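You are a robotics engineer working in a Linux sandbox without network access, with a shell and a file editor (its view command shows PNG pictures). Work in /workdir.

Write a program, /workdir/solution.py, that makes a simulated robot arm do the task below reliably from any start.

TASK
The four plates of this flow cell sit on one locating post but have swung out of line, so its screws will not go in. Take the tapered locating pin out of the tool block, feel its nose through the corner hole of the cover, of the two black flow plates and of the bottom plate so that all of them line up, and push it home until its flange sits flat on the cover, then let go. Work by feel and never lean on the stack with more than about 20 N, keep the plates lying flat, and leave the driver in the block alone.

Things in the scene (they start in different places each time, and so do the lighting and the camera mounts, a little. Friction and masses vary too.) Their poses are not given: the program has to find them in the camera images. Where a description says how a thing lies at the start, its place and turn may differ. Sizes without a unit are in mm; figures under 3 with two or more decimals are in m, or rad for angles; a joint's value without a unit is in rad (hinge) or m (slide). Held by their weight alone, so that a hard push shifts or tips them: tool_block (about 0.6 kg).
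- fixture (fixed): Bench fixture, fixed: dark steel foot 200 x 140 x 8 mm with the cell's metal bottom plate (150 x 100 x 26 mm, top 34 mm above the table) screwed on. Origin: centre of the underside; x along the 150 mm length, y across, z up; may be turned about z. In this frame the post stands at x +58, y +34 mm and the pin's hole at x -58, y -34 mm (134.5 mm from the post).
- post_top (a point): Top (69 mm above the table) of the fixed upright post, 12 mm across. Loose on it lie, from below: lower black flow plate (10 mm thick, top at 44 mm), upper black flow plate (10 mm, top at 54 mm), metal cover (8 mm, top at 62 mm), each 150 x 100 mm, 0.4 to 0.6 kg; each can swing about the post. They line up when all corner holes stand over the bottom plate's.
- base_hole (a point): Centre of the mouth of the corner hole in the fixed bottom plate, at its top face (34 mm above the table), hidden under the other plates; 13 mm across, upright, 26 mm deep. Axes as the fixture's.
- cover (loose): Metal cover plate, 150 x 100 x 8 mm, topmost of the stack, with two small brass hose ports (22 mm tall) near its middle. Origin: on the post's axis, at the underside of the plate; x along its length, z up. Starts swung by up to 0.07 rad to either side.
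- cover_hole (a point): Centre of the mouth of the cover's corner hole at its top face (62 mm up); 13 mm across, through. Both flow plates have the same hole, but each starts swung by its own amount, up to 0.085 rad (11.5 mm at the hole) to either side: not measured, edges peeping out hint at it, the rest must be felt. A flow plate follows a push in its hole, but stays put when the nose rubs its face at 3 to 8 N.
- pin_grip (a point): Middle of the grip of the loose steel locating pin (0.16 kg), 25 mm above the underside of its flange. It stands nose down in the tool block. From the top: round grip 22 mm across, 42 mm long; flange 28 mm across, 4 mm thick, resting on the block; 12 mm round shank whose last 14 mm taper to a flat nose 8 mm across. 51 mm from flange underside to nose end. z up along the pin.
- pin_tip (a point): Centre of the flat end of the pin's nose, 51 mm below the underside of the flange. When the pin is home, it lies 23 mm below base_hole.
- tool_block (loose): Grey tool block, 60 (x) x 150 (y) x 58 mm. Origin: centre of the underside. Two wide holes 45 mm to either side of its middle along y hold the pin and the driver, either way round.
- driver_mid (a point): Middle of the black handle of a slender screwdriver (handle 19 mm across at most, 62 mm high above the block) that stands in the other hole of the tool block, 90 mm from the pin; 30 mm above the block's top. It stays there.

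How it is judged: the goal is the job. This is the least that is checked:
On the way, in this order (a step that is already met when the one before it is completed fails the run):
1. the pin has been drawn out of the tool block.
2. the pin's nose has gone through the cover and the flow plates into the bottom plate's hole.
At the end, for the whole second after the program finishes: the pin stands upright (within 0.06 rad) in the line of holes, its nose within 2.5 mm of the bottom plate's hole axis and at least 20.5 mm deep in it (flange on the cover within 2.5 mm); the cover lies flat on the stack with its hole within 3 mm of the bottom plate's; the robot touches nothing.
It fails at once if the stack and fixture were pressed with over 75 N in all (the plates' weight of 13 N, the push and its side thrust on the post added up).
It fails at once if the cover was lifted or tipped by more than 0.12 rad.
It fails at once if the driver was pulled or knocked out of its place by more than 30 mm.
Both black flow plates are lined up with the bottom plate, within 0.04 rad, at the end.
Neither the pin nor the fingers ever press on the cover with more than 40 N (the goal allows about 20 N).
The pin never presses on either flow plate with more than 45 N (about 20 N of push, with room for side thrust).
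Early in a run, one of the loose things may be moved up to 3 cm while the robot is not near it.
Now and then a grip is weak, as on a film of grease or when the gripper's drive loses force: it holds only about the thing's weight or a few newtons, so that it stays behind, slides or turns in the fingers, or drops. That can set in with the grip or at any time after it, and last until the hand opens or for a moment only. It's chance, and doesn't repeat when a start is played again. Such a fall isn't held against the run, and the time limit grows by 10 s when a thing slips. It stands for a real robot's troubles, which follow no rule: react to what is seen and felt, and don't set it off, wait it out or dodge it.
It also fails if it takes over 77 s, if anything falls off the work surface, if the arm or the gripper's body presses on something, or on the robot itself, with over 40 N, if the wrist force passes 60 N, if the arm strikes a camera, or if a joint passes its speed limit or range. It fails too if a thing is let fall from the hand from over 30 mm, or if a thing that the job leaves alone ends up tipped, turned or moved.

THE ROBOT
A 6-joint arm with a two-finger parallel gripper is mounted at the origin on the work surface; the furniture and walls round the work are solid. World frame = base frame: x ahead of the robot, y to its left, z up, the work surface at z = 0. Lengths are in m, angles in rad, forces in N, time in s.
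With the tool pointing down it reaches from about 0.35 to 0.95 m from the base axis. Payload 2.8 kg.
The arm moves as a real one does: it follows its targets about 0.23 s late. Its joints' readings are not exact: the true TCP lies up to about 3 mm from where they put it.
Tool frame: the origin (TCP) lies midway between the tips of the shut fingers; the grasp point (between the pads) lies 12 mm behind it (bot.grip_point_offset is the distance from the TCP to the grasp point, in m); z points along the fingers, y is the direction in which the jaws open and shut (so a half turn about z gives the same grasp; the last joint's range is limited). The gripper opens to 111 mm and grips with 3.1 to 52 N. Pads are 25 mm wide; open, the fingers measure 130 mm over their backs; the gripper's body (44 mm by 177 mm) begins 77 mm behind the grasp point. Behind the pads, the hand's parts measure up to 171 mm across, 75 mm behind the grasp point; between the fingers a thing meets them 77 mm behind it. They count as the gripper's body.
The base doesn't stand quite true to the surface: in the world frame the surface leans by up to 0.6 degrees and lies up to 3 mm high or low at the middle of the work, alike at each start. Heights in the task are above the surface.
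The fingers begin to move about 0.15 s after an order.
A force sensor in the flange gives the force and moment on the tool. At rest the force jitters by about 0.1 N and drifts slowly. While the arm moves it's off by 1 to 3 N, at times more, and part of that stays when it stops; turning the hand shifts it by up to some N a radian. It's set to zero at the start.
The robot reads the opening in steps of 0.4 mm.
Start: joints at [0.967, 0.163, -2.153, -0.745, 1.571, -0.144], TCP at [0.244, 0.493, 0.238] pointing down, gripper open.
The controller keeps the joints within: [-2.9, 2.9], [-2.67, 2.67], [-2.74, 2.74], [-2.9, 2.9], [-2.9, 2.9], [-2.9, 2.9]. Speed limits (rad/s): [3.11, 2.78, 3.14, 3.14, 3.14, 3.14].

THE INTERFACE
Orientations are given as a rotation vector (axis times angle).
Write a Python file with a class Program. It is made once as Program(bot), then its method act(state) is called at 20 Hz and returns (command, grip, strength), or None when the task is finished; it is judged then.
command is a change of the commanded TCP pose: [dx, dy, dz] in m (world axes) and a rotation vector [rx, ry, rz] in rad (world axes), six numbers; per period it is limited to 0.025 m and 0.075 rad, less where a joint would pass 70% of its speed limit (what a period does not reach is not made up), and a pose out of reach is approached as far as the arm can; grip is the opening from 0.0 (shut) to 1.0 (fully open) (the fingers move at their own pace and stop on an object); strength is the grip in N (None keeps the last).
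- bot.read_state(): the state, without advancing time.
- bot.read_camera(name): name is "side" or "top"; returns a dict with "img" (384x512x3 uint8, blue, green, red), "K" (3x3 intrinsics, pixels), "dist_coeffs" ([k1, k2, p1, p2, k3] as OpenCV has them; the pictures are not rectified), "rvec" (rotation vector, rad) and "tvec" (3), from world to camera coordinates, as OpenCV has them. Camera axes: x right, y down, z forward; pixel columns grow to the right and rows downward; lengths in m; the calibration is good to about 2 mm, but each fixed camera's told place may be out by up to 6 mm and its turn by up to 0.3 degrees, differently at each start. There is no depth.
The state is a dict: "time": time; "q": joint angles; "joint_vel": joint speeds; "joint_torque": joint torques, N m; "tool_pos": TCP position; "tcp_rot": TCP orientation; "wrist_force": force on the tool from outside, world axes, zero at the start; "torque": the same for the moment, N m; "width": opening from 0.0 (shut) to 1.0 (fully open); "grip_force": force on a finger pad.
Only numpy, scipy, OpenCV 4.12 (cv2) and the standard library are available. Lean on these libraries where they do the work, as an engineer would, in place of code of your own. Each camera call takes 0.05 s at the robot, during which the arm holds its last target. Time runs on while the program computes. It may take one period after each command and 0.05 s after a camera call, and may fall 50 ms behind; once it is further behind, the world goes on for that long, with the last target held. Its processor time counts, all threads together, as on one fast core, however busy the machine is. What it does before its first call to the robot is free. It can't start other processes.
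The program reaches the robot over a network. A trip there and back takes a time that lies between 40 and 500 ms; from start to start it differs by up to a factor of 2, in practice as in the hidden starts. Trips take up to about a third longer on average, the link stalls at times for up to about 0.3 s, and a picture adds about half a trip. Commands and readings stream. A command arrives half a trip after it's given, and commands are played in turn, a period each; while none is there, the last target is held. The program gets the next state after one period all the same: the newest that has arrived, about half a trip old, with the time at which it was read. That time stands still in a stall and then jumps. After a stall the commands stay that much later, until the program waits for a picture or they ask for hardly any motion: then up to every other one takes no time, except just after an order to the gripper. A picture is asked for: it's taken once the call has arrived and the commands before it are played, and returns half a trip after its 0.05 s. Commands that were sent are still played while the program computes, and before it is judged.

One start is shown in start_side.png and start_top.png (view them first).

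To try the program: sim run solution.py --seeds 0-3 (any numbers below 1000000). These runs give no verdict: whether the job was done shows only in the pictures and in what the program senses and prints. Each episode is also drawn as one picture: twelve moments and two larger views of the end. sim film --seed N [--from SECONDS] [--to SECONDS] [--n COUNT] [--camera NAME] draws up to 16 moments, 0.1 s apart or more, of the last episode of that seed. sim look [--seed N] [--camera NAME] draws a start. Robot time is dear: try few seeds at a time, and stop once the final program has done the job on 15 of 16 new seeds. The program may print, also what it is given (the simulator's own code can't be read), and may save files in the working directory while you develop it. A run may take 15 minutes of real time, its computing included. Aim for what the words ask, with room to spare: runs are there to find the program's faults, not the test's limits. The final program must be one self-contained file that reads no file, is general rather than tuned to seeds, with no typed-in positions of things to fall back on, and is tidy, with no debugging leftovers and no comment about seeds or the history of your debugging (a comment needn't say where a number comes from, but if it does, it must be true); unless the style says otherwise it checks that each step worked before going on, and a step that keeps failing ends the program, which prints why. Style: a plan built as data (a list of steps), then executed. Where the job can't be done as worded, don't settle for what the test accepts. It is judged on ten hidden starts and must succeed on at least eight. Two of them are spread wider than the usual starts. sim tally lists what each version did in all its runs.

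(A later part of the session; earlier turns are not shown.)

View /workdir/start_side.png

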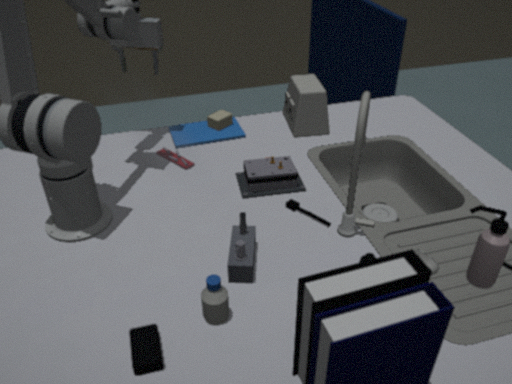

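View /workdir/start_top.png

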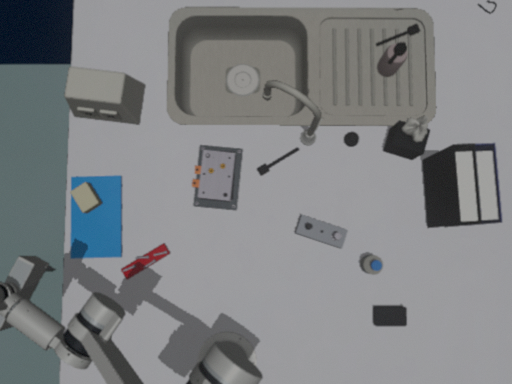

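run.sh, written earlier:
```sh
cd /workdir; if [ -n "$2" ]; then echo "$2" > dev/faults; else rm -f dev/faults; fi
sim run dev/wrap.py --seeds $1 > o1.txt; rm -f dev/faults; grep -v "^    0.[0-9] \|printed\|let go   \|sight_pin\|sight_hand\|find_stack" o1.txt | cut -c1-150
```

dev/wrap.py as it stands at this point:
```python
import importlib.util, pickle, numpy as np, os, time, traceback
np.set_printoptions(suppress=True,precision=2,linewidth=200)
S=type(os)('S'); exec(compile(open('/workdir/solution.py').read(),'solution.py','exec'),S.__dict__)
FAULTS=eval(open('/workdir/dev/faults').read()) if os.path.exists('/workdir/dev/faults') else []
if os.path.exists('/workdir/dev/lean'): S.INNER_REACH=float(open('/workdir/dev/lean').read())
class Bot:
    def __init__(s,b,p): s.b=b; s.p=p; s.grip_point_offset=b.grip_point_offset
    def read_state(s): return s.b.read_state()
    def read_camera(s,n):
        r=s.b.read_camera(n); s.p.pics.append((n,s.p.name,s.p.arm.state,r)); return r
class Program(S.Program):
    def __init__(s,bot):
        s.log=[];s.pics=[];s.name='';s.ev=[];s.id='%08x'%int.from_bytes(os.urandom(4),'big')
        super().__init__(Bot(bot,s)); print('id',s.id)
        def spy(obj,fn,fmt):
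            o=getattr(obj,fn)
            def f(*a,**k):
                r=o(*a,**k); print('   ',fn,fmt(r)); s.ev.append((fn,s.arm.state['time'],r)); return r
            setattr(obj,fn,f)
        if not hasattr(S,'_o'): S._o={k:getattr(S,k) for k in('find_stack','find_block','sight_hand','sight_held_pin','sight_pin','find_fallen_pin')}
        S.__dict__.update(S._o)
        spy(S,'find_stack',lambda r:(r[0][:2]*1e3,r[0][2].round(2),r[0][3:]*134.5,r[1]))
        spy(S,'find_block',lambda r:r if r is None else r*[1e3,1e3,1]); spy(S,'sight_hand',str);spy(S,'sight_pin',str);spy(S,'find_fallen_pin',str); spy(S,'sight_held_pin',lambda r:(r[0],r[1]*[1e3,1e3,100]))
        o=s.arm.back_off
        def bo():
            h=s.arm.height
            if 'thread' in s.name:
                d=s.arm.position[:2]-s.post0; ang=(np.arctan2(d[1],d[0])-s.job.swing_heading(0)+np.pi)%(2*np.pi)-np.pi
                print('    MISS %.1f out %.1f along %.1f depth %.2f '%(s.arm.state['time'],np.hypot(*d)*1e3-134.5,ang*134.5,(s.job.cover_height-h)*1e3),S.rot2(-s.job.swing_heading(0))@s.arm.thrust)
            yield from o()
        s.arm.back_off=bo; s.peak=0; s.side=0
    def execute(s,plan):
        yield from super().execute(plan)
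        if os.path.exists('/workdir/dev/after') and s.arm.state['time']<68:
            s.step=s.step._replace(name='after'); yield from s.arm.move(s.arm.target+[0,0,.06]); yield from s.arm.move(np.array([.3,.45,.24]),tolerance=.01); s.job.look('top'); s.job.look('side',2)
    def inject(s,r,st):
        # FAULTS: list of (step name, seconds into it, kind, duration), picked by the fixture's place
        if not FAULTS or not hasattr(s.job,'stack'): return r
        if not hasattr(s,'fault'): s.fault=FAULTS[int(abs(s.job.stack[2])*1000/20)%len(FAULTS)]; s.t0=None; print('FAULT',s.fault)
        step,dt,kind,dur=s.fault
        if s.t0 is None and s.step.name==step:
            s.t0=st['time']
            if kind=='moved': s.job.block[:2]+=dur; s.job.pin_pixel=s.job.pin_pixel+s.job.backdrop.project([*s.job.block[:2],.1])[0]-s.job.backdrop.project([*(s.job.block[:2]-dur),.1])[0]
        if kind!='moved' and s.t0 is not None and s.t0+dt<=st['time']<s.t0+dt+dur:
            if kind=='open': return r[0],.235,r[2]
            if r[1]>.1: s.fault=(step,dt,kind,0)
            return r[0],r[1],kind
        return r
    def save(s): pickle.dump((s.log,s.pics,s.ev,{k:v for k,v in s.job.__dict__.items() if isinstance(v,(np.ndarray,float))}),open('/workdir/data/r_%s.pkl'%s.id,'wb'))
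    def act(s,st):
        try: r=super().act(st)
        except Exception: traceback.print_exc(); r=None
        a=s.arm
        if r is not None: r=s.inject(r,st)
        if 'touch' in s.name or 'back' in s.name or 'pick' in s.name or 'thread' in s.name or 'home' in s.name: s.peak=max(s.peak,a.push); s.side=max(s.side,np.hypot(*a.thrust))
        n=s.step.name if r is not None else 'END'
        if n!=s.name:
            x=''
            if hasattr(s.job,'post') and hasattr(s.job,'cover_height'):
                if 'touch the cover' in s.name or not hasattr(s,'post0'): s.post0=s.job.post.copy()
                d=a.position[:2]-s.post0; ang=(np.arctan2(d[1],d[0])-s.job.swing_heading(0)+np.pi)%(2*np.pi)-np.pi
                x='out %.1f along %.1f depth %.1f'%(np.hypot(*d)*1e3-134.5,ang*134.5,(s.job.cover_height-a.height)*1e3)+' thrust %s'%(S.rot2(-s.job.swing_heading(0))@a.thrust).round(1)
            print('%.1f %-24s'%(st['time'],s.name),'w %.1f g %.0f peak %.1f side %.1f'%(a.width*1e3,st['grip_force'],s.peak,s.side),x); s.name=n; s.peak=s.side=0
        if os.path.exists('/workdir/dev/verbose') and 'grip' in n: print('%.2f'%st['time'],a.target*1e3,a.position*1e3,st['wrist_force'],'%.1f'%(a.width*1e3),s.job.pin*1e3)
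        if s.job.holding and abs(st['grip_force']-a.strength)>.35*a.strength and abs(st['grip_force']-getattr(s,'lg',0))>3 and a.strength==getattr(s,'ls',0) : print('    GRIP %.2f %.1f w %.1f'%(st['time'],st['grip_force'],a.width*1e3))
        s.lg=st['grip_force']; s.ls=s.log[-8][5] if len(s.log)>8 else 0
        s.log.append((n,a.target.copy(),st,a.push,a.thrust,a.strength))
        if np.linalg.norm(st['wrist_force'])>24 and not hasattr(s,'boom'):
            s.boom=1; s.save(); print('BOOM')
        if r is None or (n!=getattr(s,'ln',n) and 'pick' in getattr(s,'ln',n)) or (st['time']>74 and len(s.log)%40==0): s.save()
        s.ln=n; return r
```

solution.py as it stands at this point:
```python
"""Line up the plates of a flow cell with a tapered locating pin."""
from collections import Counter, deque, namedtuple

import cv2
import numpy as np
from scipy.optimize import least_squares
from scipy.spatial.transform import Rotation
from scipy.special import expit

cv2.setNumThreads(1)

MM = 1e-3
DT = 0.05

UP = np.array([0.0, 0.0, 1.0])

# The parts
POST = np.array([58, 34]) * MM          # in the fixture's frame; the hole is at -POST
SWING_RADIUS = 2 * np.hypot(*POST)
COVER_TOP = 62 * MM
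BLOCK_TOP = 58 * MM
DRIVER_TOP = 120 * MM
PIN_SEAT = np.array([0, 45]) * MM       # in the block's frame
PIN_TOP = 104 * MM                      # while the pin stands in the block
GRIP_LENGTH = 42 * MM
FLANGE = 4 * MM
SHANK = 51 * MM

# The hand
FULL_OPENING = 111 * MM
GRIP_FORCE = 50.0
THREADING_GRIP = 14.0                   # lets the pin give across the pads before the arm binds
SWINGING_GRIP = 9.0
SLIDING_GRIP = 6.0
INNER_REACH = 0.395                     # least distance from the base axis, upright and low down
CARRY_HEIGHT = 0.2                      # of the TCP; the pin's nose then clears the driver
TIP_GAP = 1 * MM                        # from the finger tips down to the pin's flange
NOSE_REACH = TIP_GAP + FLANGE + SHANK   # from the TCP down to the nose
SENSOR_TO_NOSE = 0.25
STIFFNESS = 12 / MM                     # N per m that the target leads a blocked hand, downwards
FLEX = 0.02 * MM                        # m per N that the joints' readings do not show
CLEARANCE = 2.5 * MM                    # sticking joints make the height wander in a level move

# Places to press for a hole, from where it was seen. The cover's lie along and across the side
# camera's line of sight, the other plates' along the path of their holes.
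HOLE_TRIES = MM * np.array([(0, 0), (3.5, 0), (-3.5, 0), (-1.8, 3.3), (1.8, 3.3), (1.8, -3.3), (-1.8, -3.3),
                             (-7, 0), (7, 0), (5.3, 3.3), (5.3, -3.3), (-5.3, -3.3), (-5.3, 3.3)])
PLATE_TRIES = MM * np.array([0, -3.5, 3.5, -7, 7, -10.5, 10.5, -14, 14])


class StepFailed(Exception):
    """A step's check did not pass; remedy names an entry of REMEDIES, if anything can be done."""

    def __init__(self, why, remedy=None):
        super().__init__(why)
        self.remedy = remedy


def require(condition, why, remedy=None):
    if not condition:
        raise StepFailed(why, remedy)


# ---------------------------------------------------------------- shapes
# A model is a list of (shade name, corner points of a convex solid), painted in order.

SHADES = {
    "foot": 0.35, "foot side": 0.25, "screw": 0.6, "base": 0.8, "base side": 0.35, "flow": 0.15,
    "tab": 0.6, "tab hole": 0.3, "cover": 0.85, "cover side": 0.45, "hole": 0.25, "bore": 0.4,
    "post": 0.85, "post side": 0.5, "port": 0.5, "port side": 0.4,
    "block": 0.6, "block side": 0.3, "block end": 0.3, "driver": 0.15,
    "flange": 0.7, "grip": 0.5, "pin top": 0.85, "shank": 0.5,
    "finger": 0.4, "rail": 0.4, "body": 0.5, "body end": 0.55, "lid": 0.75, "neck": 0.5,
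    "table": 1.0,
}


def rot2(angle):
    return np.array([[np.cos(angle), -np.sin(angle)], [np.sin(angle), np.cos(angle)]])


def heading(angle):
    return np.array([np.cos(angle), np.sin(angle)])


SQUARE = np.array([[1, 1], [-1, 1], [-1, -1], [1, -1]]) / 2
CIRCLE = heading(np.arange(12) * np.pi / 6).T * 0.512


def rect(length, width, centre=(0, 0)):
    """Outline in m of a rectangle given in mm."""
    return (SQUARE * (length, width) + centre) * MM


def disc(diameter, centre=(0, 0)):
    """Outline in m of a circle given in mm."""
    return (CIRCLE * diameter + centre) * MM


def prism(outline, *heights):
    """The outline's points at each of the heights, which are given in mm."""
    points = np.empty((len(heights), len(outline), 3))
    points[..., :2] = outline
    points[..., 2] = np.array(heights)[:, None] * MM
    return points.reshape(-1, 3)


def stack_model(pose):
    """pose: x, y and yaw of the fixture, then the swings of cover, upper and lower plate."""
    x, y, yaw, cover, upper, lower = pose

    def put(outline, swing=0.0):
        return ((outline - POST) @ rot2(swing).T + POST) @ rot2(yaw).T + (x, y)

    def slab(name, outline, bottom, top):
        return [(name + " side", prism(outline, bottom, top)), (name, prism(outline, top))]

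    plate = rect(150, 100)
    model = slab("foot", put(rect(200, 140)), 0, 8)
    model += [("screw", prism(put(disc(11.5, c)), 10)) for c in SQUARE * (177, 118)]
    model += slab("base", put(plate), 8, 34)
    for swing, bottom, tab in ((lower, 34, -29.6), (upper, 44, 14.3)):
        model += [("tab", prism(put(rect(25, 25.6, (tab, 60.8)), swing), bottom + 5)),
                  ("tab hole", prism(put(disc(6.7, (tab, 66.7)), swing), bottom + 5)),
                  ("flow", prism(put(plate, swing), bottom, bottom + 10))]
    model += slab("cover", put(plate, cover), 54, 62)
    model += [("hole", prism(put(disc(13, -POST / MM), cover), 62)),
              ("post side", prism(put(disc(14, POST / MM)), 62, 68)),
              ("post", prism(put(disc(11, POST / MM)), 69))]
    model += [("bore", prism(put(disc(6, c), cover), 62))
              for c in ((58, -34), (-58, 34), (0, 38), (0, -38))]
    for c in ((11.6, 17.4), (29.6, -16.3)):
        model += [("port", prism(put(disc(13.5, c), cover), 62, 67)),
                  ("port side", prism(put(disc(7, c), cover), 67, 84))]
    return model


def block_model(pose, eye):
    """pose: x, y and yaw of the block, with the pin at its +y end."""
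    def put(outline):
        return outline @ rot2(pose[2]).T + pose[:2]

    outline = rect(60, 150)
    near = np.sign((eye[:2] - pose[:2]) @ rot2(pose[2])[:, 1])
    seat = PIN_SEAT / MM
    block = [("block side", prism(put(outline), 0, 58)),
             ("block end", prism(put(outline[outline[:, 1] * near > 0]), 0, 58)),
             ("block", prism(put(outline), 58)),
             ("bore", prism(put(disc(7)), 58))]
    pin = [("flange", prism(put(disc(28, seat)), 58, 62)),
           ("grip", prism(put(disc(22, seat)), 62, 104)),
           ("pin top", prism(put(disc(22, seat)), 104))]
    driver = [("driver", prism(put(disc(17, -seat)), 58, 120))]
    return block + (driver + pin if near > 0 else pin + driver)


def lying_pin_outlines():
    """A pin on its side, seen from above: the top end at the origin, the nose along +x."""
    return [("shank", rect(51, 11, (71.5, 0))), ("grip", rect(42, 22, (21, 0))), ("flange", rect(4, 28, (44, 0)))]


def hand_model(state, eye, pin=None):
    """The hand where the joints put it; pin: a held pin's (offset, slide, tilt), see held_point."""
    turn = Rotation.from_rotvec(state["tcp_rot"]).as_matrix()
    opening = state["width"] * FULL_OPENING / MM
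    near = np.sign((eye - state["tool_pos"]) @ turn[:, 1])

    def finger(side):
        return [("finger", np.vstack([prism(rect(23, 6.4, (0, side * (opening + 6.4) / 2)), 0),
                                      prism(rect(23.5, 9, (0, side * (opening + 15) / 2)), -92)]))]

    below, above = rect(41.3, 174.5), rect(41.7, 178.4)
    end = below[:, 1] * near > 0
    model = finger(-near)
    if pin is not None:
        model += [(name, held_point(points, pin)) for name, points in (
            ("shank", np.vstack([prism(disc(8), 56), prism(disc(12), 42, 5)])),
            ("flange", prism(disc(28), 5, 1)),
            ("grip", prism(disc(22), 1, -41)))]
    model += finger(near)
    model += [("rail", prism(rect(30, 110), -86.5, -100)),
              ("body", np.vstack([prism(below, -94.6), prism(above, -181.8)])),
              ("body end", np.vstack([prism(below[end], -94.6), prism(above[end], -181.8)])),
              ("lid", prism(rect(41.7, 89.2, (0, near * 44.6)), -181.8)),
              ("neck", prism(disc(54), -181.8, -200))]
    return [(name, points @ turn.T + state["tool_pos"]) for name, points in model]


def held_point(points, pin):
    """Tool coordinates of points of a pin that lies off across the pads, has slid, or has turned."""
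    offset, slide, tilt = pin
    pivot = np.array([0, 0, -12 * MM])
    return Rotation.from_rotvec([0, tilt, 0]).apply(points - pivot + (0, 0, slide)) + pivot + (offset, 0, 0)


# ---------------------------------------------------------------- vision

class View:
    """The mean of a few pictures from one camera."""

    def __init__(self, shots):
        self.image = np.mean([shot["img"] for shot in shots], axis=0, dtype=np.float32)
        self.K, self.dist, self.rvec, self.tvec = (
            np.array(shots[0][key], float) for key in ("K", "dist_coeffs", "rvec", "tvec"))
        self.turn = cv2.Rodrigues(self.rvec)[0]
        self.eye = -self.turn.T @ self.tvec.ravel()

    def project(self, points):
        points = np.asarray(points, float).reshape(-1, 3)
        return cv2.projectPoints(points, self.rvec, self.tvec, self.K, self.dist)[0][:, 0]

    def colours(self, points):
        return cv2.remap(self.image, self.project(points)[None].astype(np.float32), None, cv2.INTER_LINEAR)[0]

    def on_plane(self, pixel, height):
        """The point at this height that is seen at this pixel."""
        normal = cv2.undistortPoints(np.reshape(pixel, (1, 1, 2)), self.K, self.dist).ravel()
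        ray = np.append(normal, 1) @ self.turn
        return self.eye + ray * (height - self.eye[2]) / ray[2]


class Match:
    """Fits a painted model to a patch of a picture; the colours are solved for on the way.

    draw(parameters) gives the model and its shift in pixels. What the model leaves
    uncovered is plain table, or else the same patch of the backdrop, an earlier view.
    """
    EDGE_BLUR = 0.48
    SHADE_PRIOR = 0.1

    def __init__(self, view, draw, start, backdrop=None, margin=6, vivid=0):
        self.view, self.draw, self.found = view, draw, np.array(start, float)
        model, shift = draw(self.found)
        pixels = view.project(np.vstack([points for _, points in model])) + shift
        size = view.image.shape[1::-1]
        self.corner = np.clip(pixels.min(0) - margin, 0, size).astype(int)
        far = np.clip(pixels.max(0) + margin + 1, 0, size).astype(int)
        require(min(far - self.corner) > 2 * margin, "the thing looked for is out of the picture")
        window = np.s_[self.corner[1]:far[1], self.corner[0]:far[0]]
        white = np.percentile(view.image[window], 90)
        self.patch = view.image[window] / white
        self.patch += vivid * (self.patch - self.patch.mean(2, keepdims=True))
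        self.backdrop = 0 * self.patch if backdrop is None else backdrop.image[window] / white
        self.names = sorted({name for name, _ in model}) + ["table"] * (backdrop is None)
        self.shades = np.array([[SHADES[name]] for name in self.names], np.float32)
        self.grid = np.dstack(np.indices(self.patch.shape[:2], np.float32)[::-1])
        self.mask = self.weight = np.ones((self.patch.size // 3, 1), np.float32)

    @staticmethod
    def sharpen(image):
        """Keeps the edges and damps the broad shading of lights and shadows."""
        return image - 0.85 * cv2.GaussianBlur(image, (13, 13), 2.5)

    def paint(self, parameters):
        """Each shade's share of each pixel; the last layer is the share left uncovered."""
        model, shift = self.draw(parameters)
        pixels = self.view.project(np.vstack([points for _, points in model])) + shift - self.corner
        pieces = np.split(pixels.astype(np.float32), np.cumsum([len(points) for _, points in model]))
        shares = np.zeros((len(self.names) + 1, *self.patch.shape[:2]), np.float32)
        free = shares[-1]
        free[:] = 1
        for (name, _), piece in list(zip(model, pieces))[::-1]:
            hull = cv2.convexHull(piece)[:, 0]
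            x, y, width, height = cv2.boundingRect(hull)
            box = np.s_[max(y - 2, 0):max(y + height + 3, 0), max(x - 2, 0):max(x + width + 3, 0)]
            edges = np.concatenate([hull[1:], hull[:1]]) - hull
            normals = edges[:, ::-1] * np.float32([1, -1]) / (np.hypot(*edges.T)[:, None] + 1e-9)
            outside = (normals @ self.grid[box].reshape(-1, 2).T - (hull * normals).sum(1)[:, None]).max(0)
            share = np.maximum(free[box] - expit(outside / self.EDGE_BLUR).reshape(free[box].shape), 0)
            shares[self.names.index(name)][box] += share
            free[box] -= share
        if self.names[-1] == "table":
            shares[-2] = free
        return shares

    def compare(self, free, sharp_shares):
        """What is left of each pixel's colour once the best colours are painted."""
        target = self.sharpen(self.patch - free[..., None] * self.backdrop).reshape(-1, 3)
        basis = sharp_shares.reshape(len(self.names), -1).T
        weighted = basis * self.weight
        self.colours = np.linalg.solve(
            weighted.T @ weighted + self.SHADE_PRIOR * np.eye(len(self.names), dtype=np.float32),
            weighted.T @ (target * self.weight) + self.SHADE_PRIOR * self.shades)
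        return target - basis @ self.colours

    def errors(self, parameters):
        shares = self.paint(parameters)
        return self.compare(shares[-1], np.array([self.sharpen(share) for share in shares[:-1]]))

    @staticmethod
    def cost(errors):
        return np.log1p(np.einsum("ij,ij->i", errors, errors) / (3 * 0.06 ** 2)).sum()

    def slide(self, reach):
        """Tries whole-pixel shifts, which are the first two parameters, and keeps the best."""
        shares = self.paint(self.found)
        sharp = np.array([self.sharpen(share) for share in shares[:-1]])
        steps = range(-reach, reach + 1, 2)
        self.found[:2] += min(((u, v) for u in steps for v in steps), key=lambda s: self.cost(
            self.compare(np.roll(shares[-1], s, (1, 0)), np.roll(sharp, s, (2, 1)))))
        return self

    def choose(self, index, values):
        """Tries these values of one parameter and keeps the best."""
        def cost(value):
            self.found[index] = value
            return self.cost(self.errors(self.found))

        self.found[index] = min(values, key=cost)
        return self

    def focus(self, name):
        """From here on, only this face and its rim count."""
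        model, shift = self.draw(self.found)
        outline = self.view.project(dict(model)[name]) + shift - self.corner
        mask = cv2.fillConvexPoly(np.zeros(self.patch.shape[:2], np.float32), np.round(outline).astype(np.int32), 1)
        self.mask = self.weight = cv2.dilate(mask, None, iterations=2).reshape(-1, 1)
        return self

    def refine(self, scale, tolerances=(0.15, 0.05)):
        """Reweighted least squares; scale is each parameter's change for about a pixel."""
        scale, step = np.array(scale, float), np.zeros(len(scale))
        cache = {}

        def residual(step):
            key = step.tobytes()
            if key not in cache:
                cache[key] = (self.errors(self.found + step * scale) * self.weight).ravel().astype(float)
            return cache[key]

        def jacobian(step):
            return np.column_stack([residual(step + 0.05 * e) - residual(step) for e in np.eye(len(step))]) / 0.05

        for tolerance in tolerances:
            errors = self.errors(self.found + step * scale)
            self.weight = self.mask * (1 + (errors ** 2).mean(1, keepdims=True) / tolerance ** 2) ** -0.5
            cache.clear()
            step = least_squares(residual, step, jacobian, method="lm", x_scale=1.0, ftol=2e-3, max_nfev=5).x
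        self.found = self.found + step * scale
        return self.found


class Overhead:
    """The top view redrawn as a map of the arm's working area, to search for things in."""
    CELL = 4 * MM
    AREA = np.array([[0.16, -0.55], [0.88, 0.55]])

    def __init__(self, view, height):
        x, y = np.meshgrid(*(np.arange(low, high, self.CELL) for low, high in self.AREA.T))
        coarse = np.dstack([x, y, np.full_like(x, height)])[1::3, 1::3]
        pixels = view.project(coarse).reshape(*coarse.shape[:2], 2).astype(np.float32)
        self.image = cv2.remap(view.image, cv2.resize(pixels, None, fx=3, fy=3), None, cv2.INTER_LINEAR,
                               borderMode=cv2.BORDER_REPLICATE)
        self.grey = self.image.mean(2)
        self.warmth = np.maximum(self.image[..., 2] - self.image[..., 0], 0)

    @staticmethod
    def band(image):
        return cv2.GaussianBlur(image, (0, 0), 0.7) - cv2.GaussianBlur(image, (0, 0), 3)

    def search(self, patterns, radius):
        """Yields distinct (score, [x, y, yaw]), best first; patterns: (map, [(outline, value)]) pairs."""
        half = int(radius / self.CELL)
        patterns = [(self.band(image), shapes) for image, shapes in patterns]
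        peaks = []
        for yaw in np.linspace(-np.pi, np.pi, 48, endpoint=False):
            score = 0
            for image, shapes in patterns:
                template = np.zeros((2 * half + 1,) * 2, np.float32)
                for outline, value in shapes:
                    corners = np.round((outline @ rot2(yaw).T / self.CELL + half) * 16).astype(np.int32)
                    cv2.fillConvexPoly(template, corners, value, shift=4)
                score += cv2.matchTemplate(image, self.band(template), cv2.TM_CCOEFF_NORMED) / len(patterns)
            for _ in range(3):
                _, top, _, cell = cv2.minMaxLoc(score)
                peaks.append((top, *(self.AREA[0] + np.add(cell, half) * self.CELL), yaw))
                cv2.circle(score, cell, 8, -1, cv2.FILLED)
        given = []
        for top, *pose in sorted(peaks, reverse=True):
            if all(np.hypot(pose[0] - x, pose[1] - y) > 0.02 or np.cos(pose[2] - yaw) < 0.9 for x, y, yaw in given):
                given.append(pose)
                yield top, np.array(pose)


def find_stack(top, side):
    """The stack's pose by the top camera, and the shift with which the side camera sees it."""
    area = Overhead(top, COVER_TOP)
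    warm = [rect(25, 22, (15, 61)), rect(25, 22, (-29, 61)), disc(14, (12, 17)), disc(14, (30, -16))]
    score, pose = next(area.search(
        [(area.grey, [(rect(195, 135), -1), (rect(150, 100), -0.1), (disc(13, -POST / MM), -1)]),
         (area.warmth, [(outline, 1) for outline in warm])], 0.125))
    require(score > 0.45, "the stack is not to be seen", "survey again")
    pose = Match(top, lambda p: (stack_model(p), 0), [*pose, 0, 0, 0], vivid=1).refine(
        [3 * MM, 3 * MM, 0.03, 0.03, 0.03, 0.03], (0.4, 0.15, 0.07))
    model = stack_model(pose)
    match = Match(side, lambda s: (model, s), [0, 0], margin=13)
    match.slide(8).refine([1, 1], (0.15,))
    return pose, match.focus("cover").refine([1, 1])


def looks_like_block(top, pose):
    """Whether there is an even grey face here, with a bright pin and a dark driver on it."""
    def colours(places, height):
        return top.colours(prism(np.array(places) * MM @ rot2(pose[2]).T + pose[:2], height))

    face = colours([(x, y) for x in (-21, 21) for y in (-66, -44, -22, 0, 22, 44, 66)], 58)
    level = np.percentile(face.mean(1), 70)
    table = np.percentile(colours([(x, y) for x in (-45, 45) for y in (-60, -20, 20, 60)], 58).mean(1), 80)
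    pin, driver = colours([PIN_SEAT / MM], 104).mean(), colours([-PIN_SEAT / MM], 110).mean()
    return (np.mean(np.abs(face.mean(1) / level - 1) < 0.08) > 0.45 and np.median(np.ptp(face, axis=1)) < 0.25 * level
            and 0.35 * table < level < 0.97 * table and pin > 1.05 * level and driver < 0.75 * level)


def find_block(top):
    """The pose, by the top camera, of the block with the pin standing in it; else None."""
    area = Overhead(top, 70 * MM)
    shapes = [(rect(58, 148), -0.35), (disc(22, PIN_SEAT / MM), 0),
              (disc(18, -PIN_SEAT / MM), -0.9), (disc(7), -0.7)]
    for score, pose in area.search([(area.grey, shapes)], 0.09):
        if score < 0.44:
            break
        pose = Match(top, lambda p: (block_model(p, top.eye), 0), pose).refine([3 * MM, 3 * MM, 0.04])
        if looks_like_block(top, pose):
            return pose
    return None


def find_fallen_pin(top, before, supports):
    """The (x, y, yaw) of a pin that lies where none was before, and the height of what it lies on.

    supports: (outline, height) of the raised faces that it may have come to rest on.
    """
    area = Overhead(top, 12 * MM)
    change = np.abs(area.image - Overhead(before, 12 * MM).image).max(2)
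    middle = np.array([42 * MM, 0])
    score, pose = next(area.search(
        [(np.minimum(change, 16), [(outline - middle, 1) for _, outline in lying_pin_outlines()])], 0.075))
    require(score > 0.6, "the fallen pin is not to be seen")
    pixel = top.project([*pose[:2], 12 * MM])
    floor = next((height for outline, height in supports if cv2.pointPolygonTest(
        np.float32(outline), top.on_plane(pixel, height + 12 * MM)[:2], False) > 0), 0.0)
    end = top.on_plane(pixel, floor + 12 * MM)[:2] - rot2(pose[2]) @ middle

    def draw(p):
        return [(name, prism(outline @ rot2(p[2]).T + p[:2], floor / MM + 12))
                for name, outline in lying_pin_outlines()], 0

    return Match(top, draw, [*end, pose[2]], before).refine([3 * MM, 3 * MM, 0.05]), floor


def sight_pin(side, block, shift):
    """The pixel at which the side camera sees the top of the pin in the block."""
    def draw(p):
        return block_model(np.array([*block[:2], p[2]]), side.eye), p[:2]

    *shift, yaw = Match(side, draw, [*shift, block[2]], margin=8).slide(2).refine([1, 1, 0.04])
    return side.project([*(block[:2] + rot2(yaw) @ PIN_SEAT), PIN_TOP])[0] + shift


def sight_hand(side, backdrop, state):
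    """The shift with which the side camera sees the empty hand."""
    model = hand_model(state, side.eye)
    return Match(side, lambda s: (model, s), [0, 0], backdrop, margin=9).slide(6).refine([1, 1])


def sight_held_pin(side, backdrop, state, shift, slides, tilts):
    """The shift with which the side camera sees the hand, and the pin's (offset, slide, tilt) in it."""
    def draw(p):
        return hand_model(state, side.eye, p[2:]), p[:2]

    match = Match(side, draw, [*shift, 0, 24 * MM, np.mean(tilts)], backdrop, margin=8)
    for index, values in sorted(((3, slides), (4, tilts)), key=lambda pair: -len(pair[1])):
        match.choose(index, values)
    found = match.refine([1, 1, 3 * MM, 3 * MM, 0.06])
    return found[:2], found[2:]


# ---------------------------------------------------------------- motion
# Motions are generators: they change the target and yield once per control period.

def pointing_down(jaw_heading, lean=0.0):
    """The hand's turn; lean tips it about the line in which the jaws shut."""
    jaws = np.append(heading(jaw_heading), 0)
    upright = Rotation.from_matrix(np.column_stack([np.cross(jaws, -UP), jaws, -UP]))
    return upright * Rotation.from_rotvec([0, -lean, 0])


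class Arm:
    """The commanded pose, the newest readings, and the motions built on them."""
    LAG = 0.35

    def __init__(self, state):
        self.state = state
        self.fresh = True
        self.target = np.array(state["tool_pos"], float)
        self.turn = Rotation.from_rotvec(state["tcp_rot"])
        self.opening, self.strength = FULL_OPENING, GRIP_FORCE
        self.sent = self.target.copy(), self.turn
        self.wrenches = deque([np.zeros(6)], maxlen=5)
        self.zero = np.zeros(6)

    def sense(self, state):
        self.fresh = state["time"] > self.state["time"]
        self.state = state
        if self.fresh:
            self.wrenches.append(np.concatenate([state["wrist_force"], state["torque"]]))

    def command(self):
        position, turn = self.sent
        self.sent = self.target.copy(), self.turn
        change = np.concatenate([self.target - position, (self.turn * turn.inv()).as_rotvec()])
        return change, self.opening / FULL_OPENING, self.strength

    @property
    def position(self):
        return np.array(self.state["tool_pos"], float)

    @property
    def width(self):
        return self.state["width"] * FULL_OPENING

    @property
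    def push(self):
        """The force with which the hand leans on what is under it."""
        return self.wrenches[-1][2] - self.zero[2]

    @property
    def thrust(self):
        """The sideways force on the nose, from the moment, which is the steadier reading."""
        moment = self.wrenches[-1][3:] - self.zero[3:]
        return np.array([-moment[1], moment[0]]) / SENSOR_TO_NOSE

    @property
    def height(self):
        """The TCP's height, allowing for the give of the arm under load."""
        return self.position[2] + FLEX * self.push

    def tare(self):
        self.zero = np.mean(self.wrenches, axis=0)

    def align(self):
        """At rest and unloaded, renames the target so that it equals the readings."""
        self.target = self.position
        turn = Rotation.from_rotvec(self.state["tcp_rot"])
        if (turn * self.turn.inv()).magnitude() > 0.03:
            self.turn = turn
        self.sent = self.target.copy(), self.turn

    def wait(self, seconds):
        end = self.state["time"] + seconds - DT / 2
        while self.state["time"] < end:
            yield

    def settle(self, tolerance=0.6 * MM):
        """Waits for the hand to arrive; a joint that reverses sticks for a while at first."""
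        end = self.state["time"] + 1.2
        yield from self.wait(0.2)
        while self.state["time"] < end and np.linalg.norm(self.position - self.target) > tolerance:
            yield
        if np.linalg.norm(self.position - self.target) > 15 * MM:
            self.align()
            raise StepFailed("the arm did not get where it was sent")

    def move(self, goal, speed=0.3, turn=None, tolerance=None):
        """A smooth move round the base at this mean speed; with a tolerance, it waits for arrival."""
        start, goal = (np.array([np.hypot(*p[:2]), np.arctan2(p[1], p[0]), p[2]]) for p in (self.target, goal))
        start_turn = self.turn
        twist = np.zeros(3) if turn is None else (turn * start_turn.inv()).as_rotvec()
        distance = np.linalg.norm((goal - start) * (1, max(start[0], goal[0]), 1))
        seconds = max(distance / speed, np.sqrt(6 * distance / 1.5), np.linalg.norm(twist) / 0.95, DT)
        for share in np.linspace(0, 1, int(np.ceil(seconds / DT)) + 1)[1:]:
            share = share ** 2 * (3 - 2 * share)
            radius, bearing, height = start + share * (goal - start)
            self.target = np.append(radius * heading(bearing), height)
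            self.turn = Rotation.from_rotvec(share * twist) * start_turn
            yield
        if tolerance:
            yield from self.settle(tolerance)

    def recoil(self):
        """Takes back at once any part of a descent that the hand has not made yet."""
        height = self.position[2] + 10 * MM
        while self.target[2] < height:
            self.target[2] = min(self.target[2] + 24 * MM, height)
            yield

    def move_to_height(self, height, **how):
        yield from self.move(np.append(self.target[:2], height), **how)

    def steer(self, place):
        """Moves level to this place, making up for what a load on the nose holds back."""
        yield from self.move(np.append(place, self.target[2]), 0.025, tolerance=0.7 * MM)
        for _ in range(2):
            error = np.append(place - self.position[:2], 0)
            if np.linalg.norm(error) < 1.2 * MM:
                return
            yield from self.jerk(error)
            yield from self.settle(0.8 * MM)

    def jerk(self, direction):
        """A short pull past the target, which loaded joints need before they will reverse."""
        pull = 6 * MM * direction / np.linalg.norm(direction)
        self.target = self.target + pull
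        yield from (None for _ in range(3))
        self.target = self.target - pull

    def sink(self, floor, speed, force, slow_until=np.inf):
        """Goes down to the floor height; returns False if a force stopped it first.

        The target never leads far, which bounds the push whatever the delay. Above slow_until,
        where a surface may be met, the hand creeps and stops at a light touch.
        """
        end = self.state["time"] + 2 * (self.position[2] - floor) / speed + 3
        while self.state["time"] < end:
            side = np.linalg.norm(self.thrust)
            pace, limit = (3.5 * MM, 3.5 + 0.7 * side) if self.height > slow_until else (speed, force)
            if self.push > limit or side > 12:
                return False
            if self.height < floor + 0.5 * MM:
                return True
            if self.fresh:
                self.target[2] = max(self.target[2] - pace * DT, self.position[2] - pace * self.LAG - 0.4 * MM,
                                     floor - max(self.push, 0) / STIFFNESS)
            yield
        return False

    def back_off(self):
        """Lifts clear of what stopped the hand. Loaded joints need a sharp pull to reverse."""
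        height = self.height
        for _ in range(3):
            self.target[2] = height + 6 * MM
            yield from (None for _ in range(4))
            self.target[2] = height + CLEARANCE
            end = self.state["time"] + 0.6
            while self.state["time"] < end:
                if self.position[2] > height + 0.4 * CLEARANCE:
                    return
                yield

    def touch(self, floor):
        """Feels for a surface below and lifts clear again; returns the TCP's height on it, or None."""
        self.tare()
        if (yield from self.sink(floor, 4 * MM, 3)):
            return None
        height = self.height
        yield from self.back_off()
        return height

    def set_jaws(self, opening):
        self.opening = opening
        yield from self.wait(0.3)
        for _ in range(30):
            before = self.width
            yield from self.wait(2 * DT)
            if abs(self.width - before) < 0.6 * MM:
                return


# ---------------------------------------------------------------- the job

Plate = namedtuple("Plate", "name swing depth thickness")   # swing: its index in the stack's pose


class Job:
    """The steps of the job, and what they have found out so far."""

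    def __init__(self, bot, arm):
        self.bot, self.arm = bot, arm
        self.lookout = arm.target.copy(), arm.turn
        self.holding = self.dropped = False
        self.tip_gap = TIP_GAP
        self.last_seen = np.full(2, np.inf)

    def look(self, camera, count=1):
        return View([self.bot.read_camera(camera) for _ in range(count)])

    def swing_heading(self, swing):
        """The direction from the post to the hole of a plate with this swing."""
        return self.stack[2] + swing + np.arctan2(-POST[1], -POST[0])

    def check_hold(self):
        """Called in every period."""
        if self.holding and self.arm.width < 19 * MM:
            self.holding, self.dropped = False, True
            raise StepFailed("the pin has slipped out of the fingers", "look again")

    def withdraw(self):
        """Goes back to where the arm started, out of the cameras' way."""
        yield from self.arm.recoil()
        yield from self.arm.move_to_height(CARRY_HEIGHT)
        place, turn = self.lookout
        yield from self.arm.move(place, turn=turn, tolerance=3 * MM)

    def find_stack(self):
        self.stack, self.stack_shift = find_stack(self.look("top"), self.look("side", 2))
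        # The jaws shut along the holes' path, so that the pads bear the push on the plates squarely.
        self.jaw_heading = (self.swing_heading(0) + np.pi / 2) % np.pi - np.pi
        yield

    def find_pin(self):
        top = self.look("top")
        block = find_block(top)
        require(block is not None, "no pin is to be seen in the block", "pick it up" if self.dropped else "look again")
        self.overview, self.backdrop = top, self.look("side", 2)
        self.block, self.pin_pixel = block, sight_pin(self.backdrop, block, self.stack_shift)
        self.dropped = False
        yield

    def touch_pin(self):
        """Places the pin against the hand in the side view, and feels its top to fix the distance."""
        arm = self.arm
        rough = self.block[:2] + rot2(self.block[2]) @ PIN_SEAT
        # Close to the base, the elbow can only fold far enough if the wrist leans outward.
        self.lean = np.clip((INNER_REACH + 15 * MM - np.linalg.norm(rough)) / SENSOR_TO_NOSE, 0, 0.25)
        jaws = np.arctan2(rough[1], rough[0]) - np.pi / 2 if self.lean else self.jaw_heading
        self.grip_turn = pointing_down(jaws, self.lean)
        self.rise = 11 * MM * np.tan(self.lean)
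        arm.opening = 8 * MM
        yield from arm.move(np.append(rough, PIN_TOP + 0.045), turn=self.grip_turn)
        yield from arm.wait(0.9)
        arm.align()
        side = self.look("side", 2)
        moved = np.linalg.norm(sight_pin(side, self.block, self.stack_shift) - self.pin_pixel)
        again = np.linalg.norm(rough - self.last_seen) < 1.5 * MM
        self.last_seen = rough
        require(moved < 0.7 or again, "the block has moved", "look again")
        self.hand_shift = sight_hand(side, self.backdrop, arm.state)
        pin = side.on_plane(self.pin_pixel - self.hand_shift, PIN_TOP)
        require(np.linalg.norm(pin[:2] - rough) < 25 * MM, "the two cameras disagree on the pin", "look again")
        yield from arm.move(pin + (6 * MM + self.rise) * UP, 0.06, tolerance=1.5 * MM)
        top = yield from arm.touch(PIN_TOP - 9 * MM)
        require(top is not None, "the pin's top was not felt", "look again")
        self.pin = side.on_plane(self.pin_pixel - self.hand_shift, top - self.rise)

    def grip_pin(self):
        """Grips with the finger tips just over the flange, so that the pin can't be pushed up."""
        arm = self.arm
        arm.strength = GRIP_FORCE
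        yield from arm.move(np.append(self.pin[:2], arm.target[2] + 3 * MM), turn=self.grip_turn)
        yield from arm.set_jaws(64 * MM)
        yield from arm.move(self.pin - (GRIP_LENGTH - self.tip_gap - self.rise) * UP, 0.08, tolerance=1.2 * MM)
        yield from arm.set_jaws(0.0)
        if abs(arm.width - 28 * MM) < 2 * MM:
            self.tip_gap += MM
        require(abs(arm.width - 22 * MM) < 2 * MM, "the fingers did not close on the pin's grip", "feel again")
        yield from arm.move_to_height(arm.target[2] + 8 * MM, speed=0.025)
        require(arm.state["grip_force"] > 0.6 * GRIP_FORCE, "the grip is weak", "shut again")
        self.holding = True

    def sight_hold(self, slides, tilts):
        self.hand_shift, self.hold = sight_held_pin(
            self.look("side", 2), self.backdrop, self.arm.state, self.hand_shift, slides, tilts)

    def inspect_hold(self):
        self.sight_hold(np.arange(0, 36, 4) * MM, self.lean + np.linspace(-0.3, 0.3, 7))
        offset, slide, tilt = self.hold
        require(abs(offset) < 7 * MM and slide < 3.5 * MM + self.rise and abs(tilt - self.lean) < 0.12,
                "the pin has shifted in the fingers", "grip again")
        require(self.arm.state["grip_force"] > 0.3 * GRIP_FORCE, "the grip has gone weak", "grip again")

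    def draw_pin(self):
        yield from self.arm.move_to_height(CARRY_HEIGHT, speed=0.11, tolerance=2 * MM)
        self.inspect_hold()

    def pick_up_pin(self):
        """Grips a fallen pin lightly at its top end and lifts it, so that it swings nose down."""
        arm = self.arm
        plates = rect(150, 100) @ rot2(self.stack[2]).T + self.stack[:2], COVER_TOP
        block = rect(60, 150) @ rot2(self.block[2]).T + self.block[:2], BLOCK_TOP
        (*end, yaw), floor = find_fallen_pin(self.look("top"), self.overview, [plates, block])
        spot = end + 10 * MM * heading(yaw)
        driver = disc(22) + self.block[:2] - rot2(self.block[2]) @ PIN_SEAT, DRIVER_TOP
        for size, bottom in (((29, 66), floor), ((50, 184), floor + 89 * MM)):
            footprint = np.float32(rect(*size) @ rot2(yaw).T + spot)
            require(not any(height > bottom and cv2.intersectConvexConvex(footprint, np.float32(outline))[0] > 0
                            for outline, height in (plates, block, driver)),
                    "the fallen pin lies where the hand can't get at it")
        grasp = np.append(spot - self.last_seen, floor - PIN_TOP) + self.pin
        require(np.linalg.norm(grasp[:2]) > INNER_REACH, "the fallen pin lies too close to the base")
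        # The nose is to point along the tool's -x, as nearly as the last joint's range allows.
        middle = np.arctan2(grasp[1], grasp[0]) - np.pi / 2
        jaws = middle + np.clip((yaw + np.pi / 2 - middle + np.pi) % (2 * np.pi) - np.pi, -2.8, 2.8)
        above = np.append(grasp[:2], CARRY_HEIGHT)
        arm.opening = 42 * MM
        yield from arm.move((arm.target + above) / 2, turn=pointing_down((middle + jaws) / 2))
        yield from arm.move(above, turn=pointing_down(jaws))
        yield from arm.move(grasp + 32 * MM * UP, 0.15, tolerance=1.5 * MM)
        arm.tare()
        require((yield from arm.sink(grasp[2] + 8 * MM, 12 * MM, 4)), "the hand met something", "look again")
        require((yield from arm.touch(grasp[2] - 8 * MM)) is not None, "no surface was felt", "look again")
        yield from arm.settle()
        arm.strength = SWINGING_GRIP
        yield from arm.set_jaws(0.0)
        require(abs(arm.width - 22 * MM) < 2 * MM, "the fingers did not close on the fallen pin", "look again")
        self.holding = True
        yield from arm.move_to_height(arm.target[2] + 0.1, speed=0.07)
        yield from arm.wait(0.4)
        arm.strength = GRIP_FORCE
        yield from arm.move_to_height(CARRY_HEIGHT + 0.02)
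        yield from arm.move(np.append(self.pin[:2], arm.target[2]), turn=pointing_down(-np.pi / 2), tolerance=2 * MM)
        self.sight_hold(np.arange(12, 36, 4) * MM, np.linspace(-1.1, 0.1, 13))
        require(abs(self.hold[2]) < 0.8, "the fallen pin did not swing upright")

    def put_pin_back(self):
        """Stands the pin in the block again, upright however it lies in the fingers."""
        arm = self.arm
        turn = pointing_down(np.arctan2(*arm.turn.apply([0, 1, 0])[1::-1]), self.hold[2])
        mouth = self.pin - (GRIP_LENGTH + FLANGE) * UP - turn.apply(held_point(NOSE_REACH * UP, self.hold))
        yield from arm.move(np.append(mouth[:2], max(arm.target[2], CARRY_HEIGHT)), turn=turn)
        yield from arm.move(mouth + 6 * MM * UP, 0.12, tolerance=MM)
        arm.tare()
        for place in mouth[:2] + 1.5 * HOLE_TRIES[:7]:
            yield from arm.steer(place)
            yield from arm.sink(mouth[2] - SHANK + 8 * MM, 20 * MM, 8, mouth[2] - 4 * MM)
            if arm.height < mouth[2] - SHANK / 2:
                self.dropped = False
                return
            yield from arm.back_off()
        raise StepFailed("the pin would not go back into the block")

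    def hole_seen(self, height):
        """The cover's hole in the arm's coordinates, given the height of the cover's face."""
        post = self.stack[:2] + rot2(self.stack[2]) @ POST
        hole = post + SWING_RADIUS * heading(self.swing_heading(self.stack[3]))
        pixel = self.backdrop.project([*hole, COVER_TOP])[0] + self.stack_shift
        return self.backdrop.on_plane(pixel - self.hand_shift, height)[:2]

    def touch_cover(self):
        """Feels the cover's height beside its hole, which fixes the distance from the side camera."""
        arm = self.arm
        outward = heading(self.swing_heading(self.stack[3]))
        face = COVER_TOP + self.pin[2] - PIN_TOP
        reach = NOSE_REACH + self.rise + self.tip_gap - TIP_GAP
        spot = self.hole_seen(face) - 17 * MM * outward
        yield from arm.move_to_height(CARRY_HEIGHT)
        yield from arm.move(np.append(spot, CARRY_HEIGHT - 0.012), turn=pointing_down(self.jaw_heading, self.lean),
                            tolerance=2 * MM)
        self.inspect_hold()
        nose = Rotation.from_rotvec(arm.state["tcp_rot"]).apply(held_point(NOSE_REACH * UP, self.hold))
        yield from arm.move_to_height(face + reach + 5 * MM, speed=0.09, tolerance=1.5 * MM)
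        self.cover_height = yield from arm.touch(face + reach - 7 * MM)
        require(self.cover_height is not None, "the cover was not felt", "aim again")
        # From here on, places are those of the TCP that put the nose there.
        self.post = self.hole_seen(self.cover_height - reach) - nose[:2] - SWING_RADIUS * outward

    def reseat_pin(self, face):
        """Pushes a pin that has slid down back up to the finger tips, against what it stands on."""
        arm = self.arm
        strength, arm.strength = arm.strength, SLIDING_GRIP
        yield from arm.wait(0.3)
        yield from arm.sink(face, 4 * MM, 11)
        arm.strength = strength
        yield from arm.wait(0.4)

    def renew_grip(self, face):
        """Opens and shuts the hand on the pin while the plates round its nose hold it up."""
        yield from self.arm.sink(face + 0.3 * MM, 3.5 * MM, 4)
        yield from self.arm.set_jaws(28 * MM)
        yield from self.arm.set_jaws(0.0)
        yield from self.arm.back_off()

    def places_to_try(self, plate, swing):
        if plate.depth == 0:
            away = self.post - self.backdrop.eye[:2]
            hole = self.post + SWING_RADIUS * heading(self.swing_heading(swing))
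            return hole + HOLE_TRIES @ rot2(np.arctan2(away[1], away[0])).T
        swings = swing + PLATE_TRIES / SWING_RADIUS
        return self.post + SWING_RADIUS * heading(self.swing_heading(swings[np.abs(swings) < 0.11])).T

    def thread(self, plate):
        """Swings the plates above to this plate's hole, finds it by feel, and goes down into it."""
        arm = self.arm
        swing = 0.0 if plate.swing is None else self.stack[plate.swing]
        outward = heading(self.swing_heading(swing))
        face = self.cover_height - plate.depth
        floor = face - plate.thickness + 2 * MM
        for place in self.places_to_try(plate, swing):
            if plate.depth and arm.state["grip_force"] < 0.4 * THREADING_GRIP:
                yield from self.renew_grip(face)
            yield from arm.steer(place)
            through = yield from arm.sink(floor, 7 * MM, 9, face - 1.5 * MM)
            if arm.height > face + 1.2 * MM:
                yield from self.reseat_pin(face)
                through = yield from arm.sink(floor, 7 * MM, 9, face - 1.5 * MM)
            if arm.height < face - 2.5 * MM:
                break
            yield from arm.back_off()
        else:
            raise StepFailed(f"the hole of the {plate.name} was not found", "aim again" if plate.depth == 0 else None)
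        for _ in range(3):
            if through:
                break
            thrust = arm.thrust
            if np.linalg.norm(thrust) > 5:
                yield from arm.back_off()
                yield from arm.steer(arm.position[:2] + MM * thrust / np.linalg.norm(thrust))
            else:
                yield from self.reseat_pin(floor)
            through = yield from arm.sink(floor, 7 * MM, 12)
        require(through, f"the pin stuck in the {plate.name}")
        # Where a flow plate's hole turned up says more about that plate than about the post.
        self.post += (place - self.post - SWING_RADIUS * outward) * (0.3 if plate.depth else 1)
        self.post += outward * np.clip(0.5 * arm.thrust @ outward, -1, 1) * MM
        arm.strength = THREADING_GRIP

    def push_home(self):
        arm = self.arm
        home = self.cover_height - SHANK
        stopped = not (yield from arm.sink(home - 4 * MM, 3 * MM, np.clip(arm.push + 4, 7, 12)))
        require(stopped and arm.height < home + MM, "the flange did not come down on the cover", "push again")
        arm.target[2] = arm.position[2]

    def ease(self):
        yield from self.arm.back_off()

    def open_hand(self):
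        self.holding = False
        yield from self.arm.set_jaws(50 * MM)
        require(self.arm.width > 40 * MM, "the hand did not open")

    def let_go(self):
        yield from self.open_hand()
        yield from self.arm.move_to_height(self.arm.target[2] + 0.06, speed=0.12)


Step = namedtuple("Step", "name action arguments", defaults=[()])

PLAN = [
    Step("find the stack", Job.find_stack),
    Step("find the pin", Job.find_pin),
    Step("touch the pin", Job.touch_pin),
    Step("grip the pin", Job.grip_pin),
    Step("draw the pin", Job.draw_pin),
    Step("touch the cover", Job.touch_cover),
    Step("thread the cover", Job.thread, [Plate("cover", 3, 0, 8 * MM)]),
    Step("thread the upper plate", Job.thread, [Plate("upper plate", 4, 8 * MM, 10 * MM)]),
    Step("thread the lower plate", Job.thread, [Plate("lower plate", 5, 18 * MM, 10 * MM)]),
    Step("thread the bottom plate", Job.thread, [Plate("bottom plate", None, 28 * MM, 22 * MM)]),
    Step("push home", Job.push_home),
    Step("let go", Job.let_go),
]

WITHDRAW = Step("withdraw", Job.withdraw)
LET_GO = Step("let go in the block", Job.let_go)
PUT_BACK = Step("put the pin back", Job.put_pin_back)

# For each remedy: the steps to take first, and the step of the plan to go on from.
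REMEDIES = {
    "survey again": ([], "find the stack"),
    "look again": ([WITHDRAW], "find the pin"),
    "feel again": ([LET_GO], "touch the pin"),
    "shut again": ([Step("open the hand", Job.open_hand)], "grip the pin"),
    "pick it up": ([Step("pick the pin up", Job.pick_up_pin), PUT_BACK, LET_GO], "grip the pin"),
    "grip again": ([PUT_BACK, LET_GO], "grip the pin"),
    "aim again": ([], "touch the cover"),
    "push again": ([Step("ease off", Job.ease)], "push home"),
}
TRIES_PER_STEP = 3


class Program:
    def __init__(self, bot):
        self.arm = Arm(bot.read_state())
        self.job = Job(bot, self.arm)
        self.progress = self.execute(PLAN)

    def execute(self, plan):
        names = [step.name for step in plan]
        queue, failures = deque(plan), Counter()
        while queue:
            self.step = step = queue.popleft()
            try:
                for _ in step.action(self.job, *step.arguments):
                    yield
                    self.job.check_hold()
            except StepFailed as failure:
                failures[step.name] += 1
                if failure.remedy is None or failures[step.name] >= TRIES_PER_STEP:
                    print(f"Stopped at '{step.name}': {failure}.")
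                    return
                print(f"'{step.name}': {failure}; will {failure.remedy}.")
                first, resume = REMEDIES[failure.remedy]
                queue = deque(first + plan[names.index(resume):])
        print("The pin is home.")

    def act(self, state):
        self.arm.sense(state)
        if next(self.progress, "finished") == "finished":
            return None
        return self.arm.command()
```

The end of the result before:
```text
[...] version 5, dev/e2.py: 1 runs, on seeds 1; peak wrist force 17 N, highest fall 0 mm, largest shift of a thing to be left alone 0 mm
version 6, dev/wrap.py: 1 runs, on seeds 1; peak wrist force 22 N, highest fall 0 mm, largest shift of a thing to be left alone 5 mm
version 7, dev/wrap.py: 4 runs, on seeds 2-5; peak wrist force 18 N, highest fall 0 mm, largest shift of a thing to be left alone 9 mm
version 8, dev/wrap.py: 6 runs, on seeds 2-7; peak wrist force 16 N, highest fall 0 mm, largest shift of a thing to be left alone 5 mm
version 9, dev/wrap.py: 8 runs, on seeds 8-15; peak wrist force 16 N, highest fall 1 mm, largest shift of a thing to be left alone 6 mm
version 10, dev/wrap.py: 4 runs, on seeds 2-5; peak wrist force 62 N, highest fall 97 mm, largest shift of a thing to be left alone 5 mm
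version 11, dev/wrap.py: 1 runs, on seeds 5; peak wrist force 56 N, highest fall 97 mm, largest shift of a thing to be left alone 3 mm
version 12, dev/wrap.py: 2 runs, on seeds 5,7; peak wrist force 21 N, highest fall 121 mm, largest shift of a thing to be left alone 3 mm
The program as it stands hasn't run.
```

```bash
cd /workdir && ls -lt data/r_*.pkl | head -12; cat > dev/mu.py <<'E'
import pickle,glob,numpy as np
np.set_printoptions(suppress=True,precision=3,linewidth=200)
for f in sorted(glob.glob('data/r_*.pkl')):
    log=pickle.load(open(f,'rb'))[0]
    L=[l for l in log if len(l)>5 and l[5]==6.0]
    if L:
        print(f,L[0][0]); print(' z',np.array([l[2]['tool_pos'][2]*1e3 for l in L])[::2].round(1)); print(' push',np.array([l[3] for l in L])[::2].round(1))
    L=[l for l in log if len(l)>5 and l[5]==9.0]
    if L:
        print(f,L[0][0]); print(np.array([[l[2]['tool_pos'][2]*1e3,l[2]['grip_force'],*l[2]['wrist_force'],*l[2]['torque']] for l in L])[::3])
E
python3 dev/mu.py
```

```text
-rw-r--r-- 1 agent agent 15417561 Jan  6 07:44 data/r_6823e6e3.pkl
-rw-r--r-- 1 agent agent  8658857 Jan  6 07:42 data/r_e00d890e.pkl
-rw-r--r-- 1 agent agent 11436968 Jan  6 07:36 data/r_28d56849.pkl
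-rw-r--r-- 1 agent agent 11888820 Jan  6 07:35 data/r_db2c51cc.pkl
-rw-r--r-- 1 agent agent  7258468 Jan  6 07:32 data/r_e1eac94e.pkl
-rw-r--r-- 1 agent agent 11442058 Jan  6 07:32 data/r_c9bbf0e4.pkl
-rw-r--r-- 1 agent agent 10209024 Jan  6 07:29 data/r_4798570d.pkl
-rw-r--r-- 1 agent agent  7591775 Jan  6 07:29 data/r_3aeb8610.pkl
-rw-r--r-- 1 agent agent  7556109 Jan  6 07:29 data/r_6fef7f41.pkl
-rw-r--r-- 1 agent agent  7558684 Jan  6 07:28 data/r_c83f249e.pkl
-rw-r--r-- 1 agent agent  7554249 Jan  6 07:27 data/r_4b34c55e.pkl
-rw-r--r-- 1 agent agent  7567602 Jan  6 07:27 data/r_8dc07fc8.pkl
data/r_e00d890e.pkl pick the pin up
[[ 1.317  0.    -1.181 -0.877 -0.047 -0.064  0.074  0.017]
 [ 1.049  0.    -1.651 -0.721  0.622 -0.072  0.102  0.016]
 [ 0.894  0.    -1.034 -1.165 -0.272 -0.061  0.065  0.014]
 [ 0.893  8.997 -0.919 -1.021 -0.272 -0.067  0.018  0.026]
 [ 0.893  8.997 -0.779 -0.934 -0.148 -0.068  0.025  0.023]
 [ 0.958  8.997 -1.497 -1.085 -1.245 -0.065  0.043  0.022]
 [ 3.715  8.996 -1.934 -1.097 -2.421 -0.038  0.029  0.03 ]
 [11.94   8.997 -0.767 -1.985 -2.955 -0.045 -0.     0.044]
 [23.87   8.998 -0.467 -1.098 -3.083 -0.017  0.044  0.012]
 [37.897  8.997 -0.601  0.276 -1.686 -0.005  0.013  0.007]
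 [52.923  8.997 -0.186 -2.196 -2.305 -0.069  0.01   0.054]
 [67.759  8.997  0.04  -1.021 -1.836 -0.047  0.058  0.034]
 [80.823  8.998 -0.987 -0.656 -1.611 -0.069  0.057  0.013]
 [90.741  8.998 -1.295 -1.706 -1.267 -0.047  0.086  0.019]
 [96.632  8.997  0.436 -0.968 -0.347 -0.064  0.012  0.055]
 [98.185  8.997 -0.266 -0.814 -1.716 -0.015 -0.001  0.025]]
```

```bash
cd /workdir && cp solution.py dev/solution_v12.py && python3 - <<'E'
s=open('dev/wrap.py').read()
s=s.replace("S=type(os)('S'); exec(compile(open('/workdir/solution.py').read(),'solution.py','exec'),S.__dict__)",
"src=open('/workdir/solution.py').read()\nif os.path.exists('/workdir/dev/patch'):\n    for a,b in eval(open('/workdir/dev/patch').read()):\n        assert a in src; src=src.replace(a,b)\nS=type(os)('S'); exec(compile(src,'solution.py','exec'),S.__dict__)")
open('dev/wrap.py','w').write(s)
open('dev/patch','w').write(repr([("spot = end + 10 * MM * heading(yaw)","spot = end + 2 * MM * heading(yaw)"),
("""        yield from arm.move_to_height(arm.target[2] + 0.1, speed=0.07)
        yield from arm.wait(0.4)
""","""        yield from arm.move_to_height(arm.target[2] + 0.06, speed=0.07)
        for f in (9,7,5.5,4.3,3.6,3.1):
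            arm.strength=f
            yield from arm.wait(1.2)
            print('F',f,arm.state['time'],arm.width,np.mean(arm.wrenches,axis=0)*100)
            self.look('side')
        require(False,'done')
""")]))
E
bash dev/run.sh 5 "[('touch the cover',0.9,'open',.2)]"; rm dev/patch
```

```text
seed 5: ran (38.09 s, 0.56 s of it while the program computed)
  peaks (forces smoothed over 0.04 s; joint_speed as a share of its limit): {'wrist_N': 24.27, 'joint_speed': 0.44}
    id 419cff29
    FAULT ('touch the cover', 0.9, 'open', 0.2)
        find_block [ 461.71 -253.49   -0.62]
    1.1 find the pin             w 111.0 g 0 peak 0.0 side 0.0 
    8.5 touch the pin            w 8.0 g 0 peak 8.4 side 1.8 
    11.9 grip the pin             w 21.2 g 50 peak 0.0 side 0.0 
        sight_held_pin (array([-1.29, -0.51]), array([-0.19, -0.9 ,  0.07]))
    13.6 draw the pin             w 21.2 g 50 peak 0.0 side 0.0 
        GRIP 14.74 25.8 w 21.2
        GRIP 14.79 0.0 w 23.9
    'touch the cover': the pin has slipped out of the fingers; will look again.
    15.0 touch the cover          w 17.6 g 0 peak 0.0 side 0.6 
        find_block None
    'find the pin': no pin is to be seen in the block; will pick it up.
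        find_fallen_pin (array([ 0.55,  0.13, -1.66]), 0.0)
    17.4 withdraw                 w 0.4 g 0 peak 0.0 side 0.0 
    BOOM
    F 9 30.6083 0.02155376712328767 [ -74.55 -100.84 -141.03   -2.77    4.46    2.05]
    F 7 31.825 0.02155376712328767 [ -74.91 -111.   -141.24   -2.55    4.49    2.45]
    F 5.5 33.0 0.021952910958904108 [ -75.27 -107.25 -151.95   -3.69    4.6     2.87]
    F 4.3 34.2167 0.021952910958904108 [ -45.39 -141.12 -142.4    -7.05    1.95    4.21]
    F 3.6 35.4333 0.021952910958904108 [ -50.95 -143.86 -147.82   -7.06    2.03    4.13]
    F 3.1 36.6583 0.021952910958904108 [ -32.56 -137.66 -147.51   -6.52    1.64    3.71]
    Stopped at 'pick the pin up': done.
    36.7 pick the pin up          w 22.0 g 3 peak 20.3 side 13.2 
seed 5 drawn, picture: /workdir/pics/film_45_5.png
1 run
```

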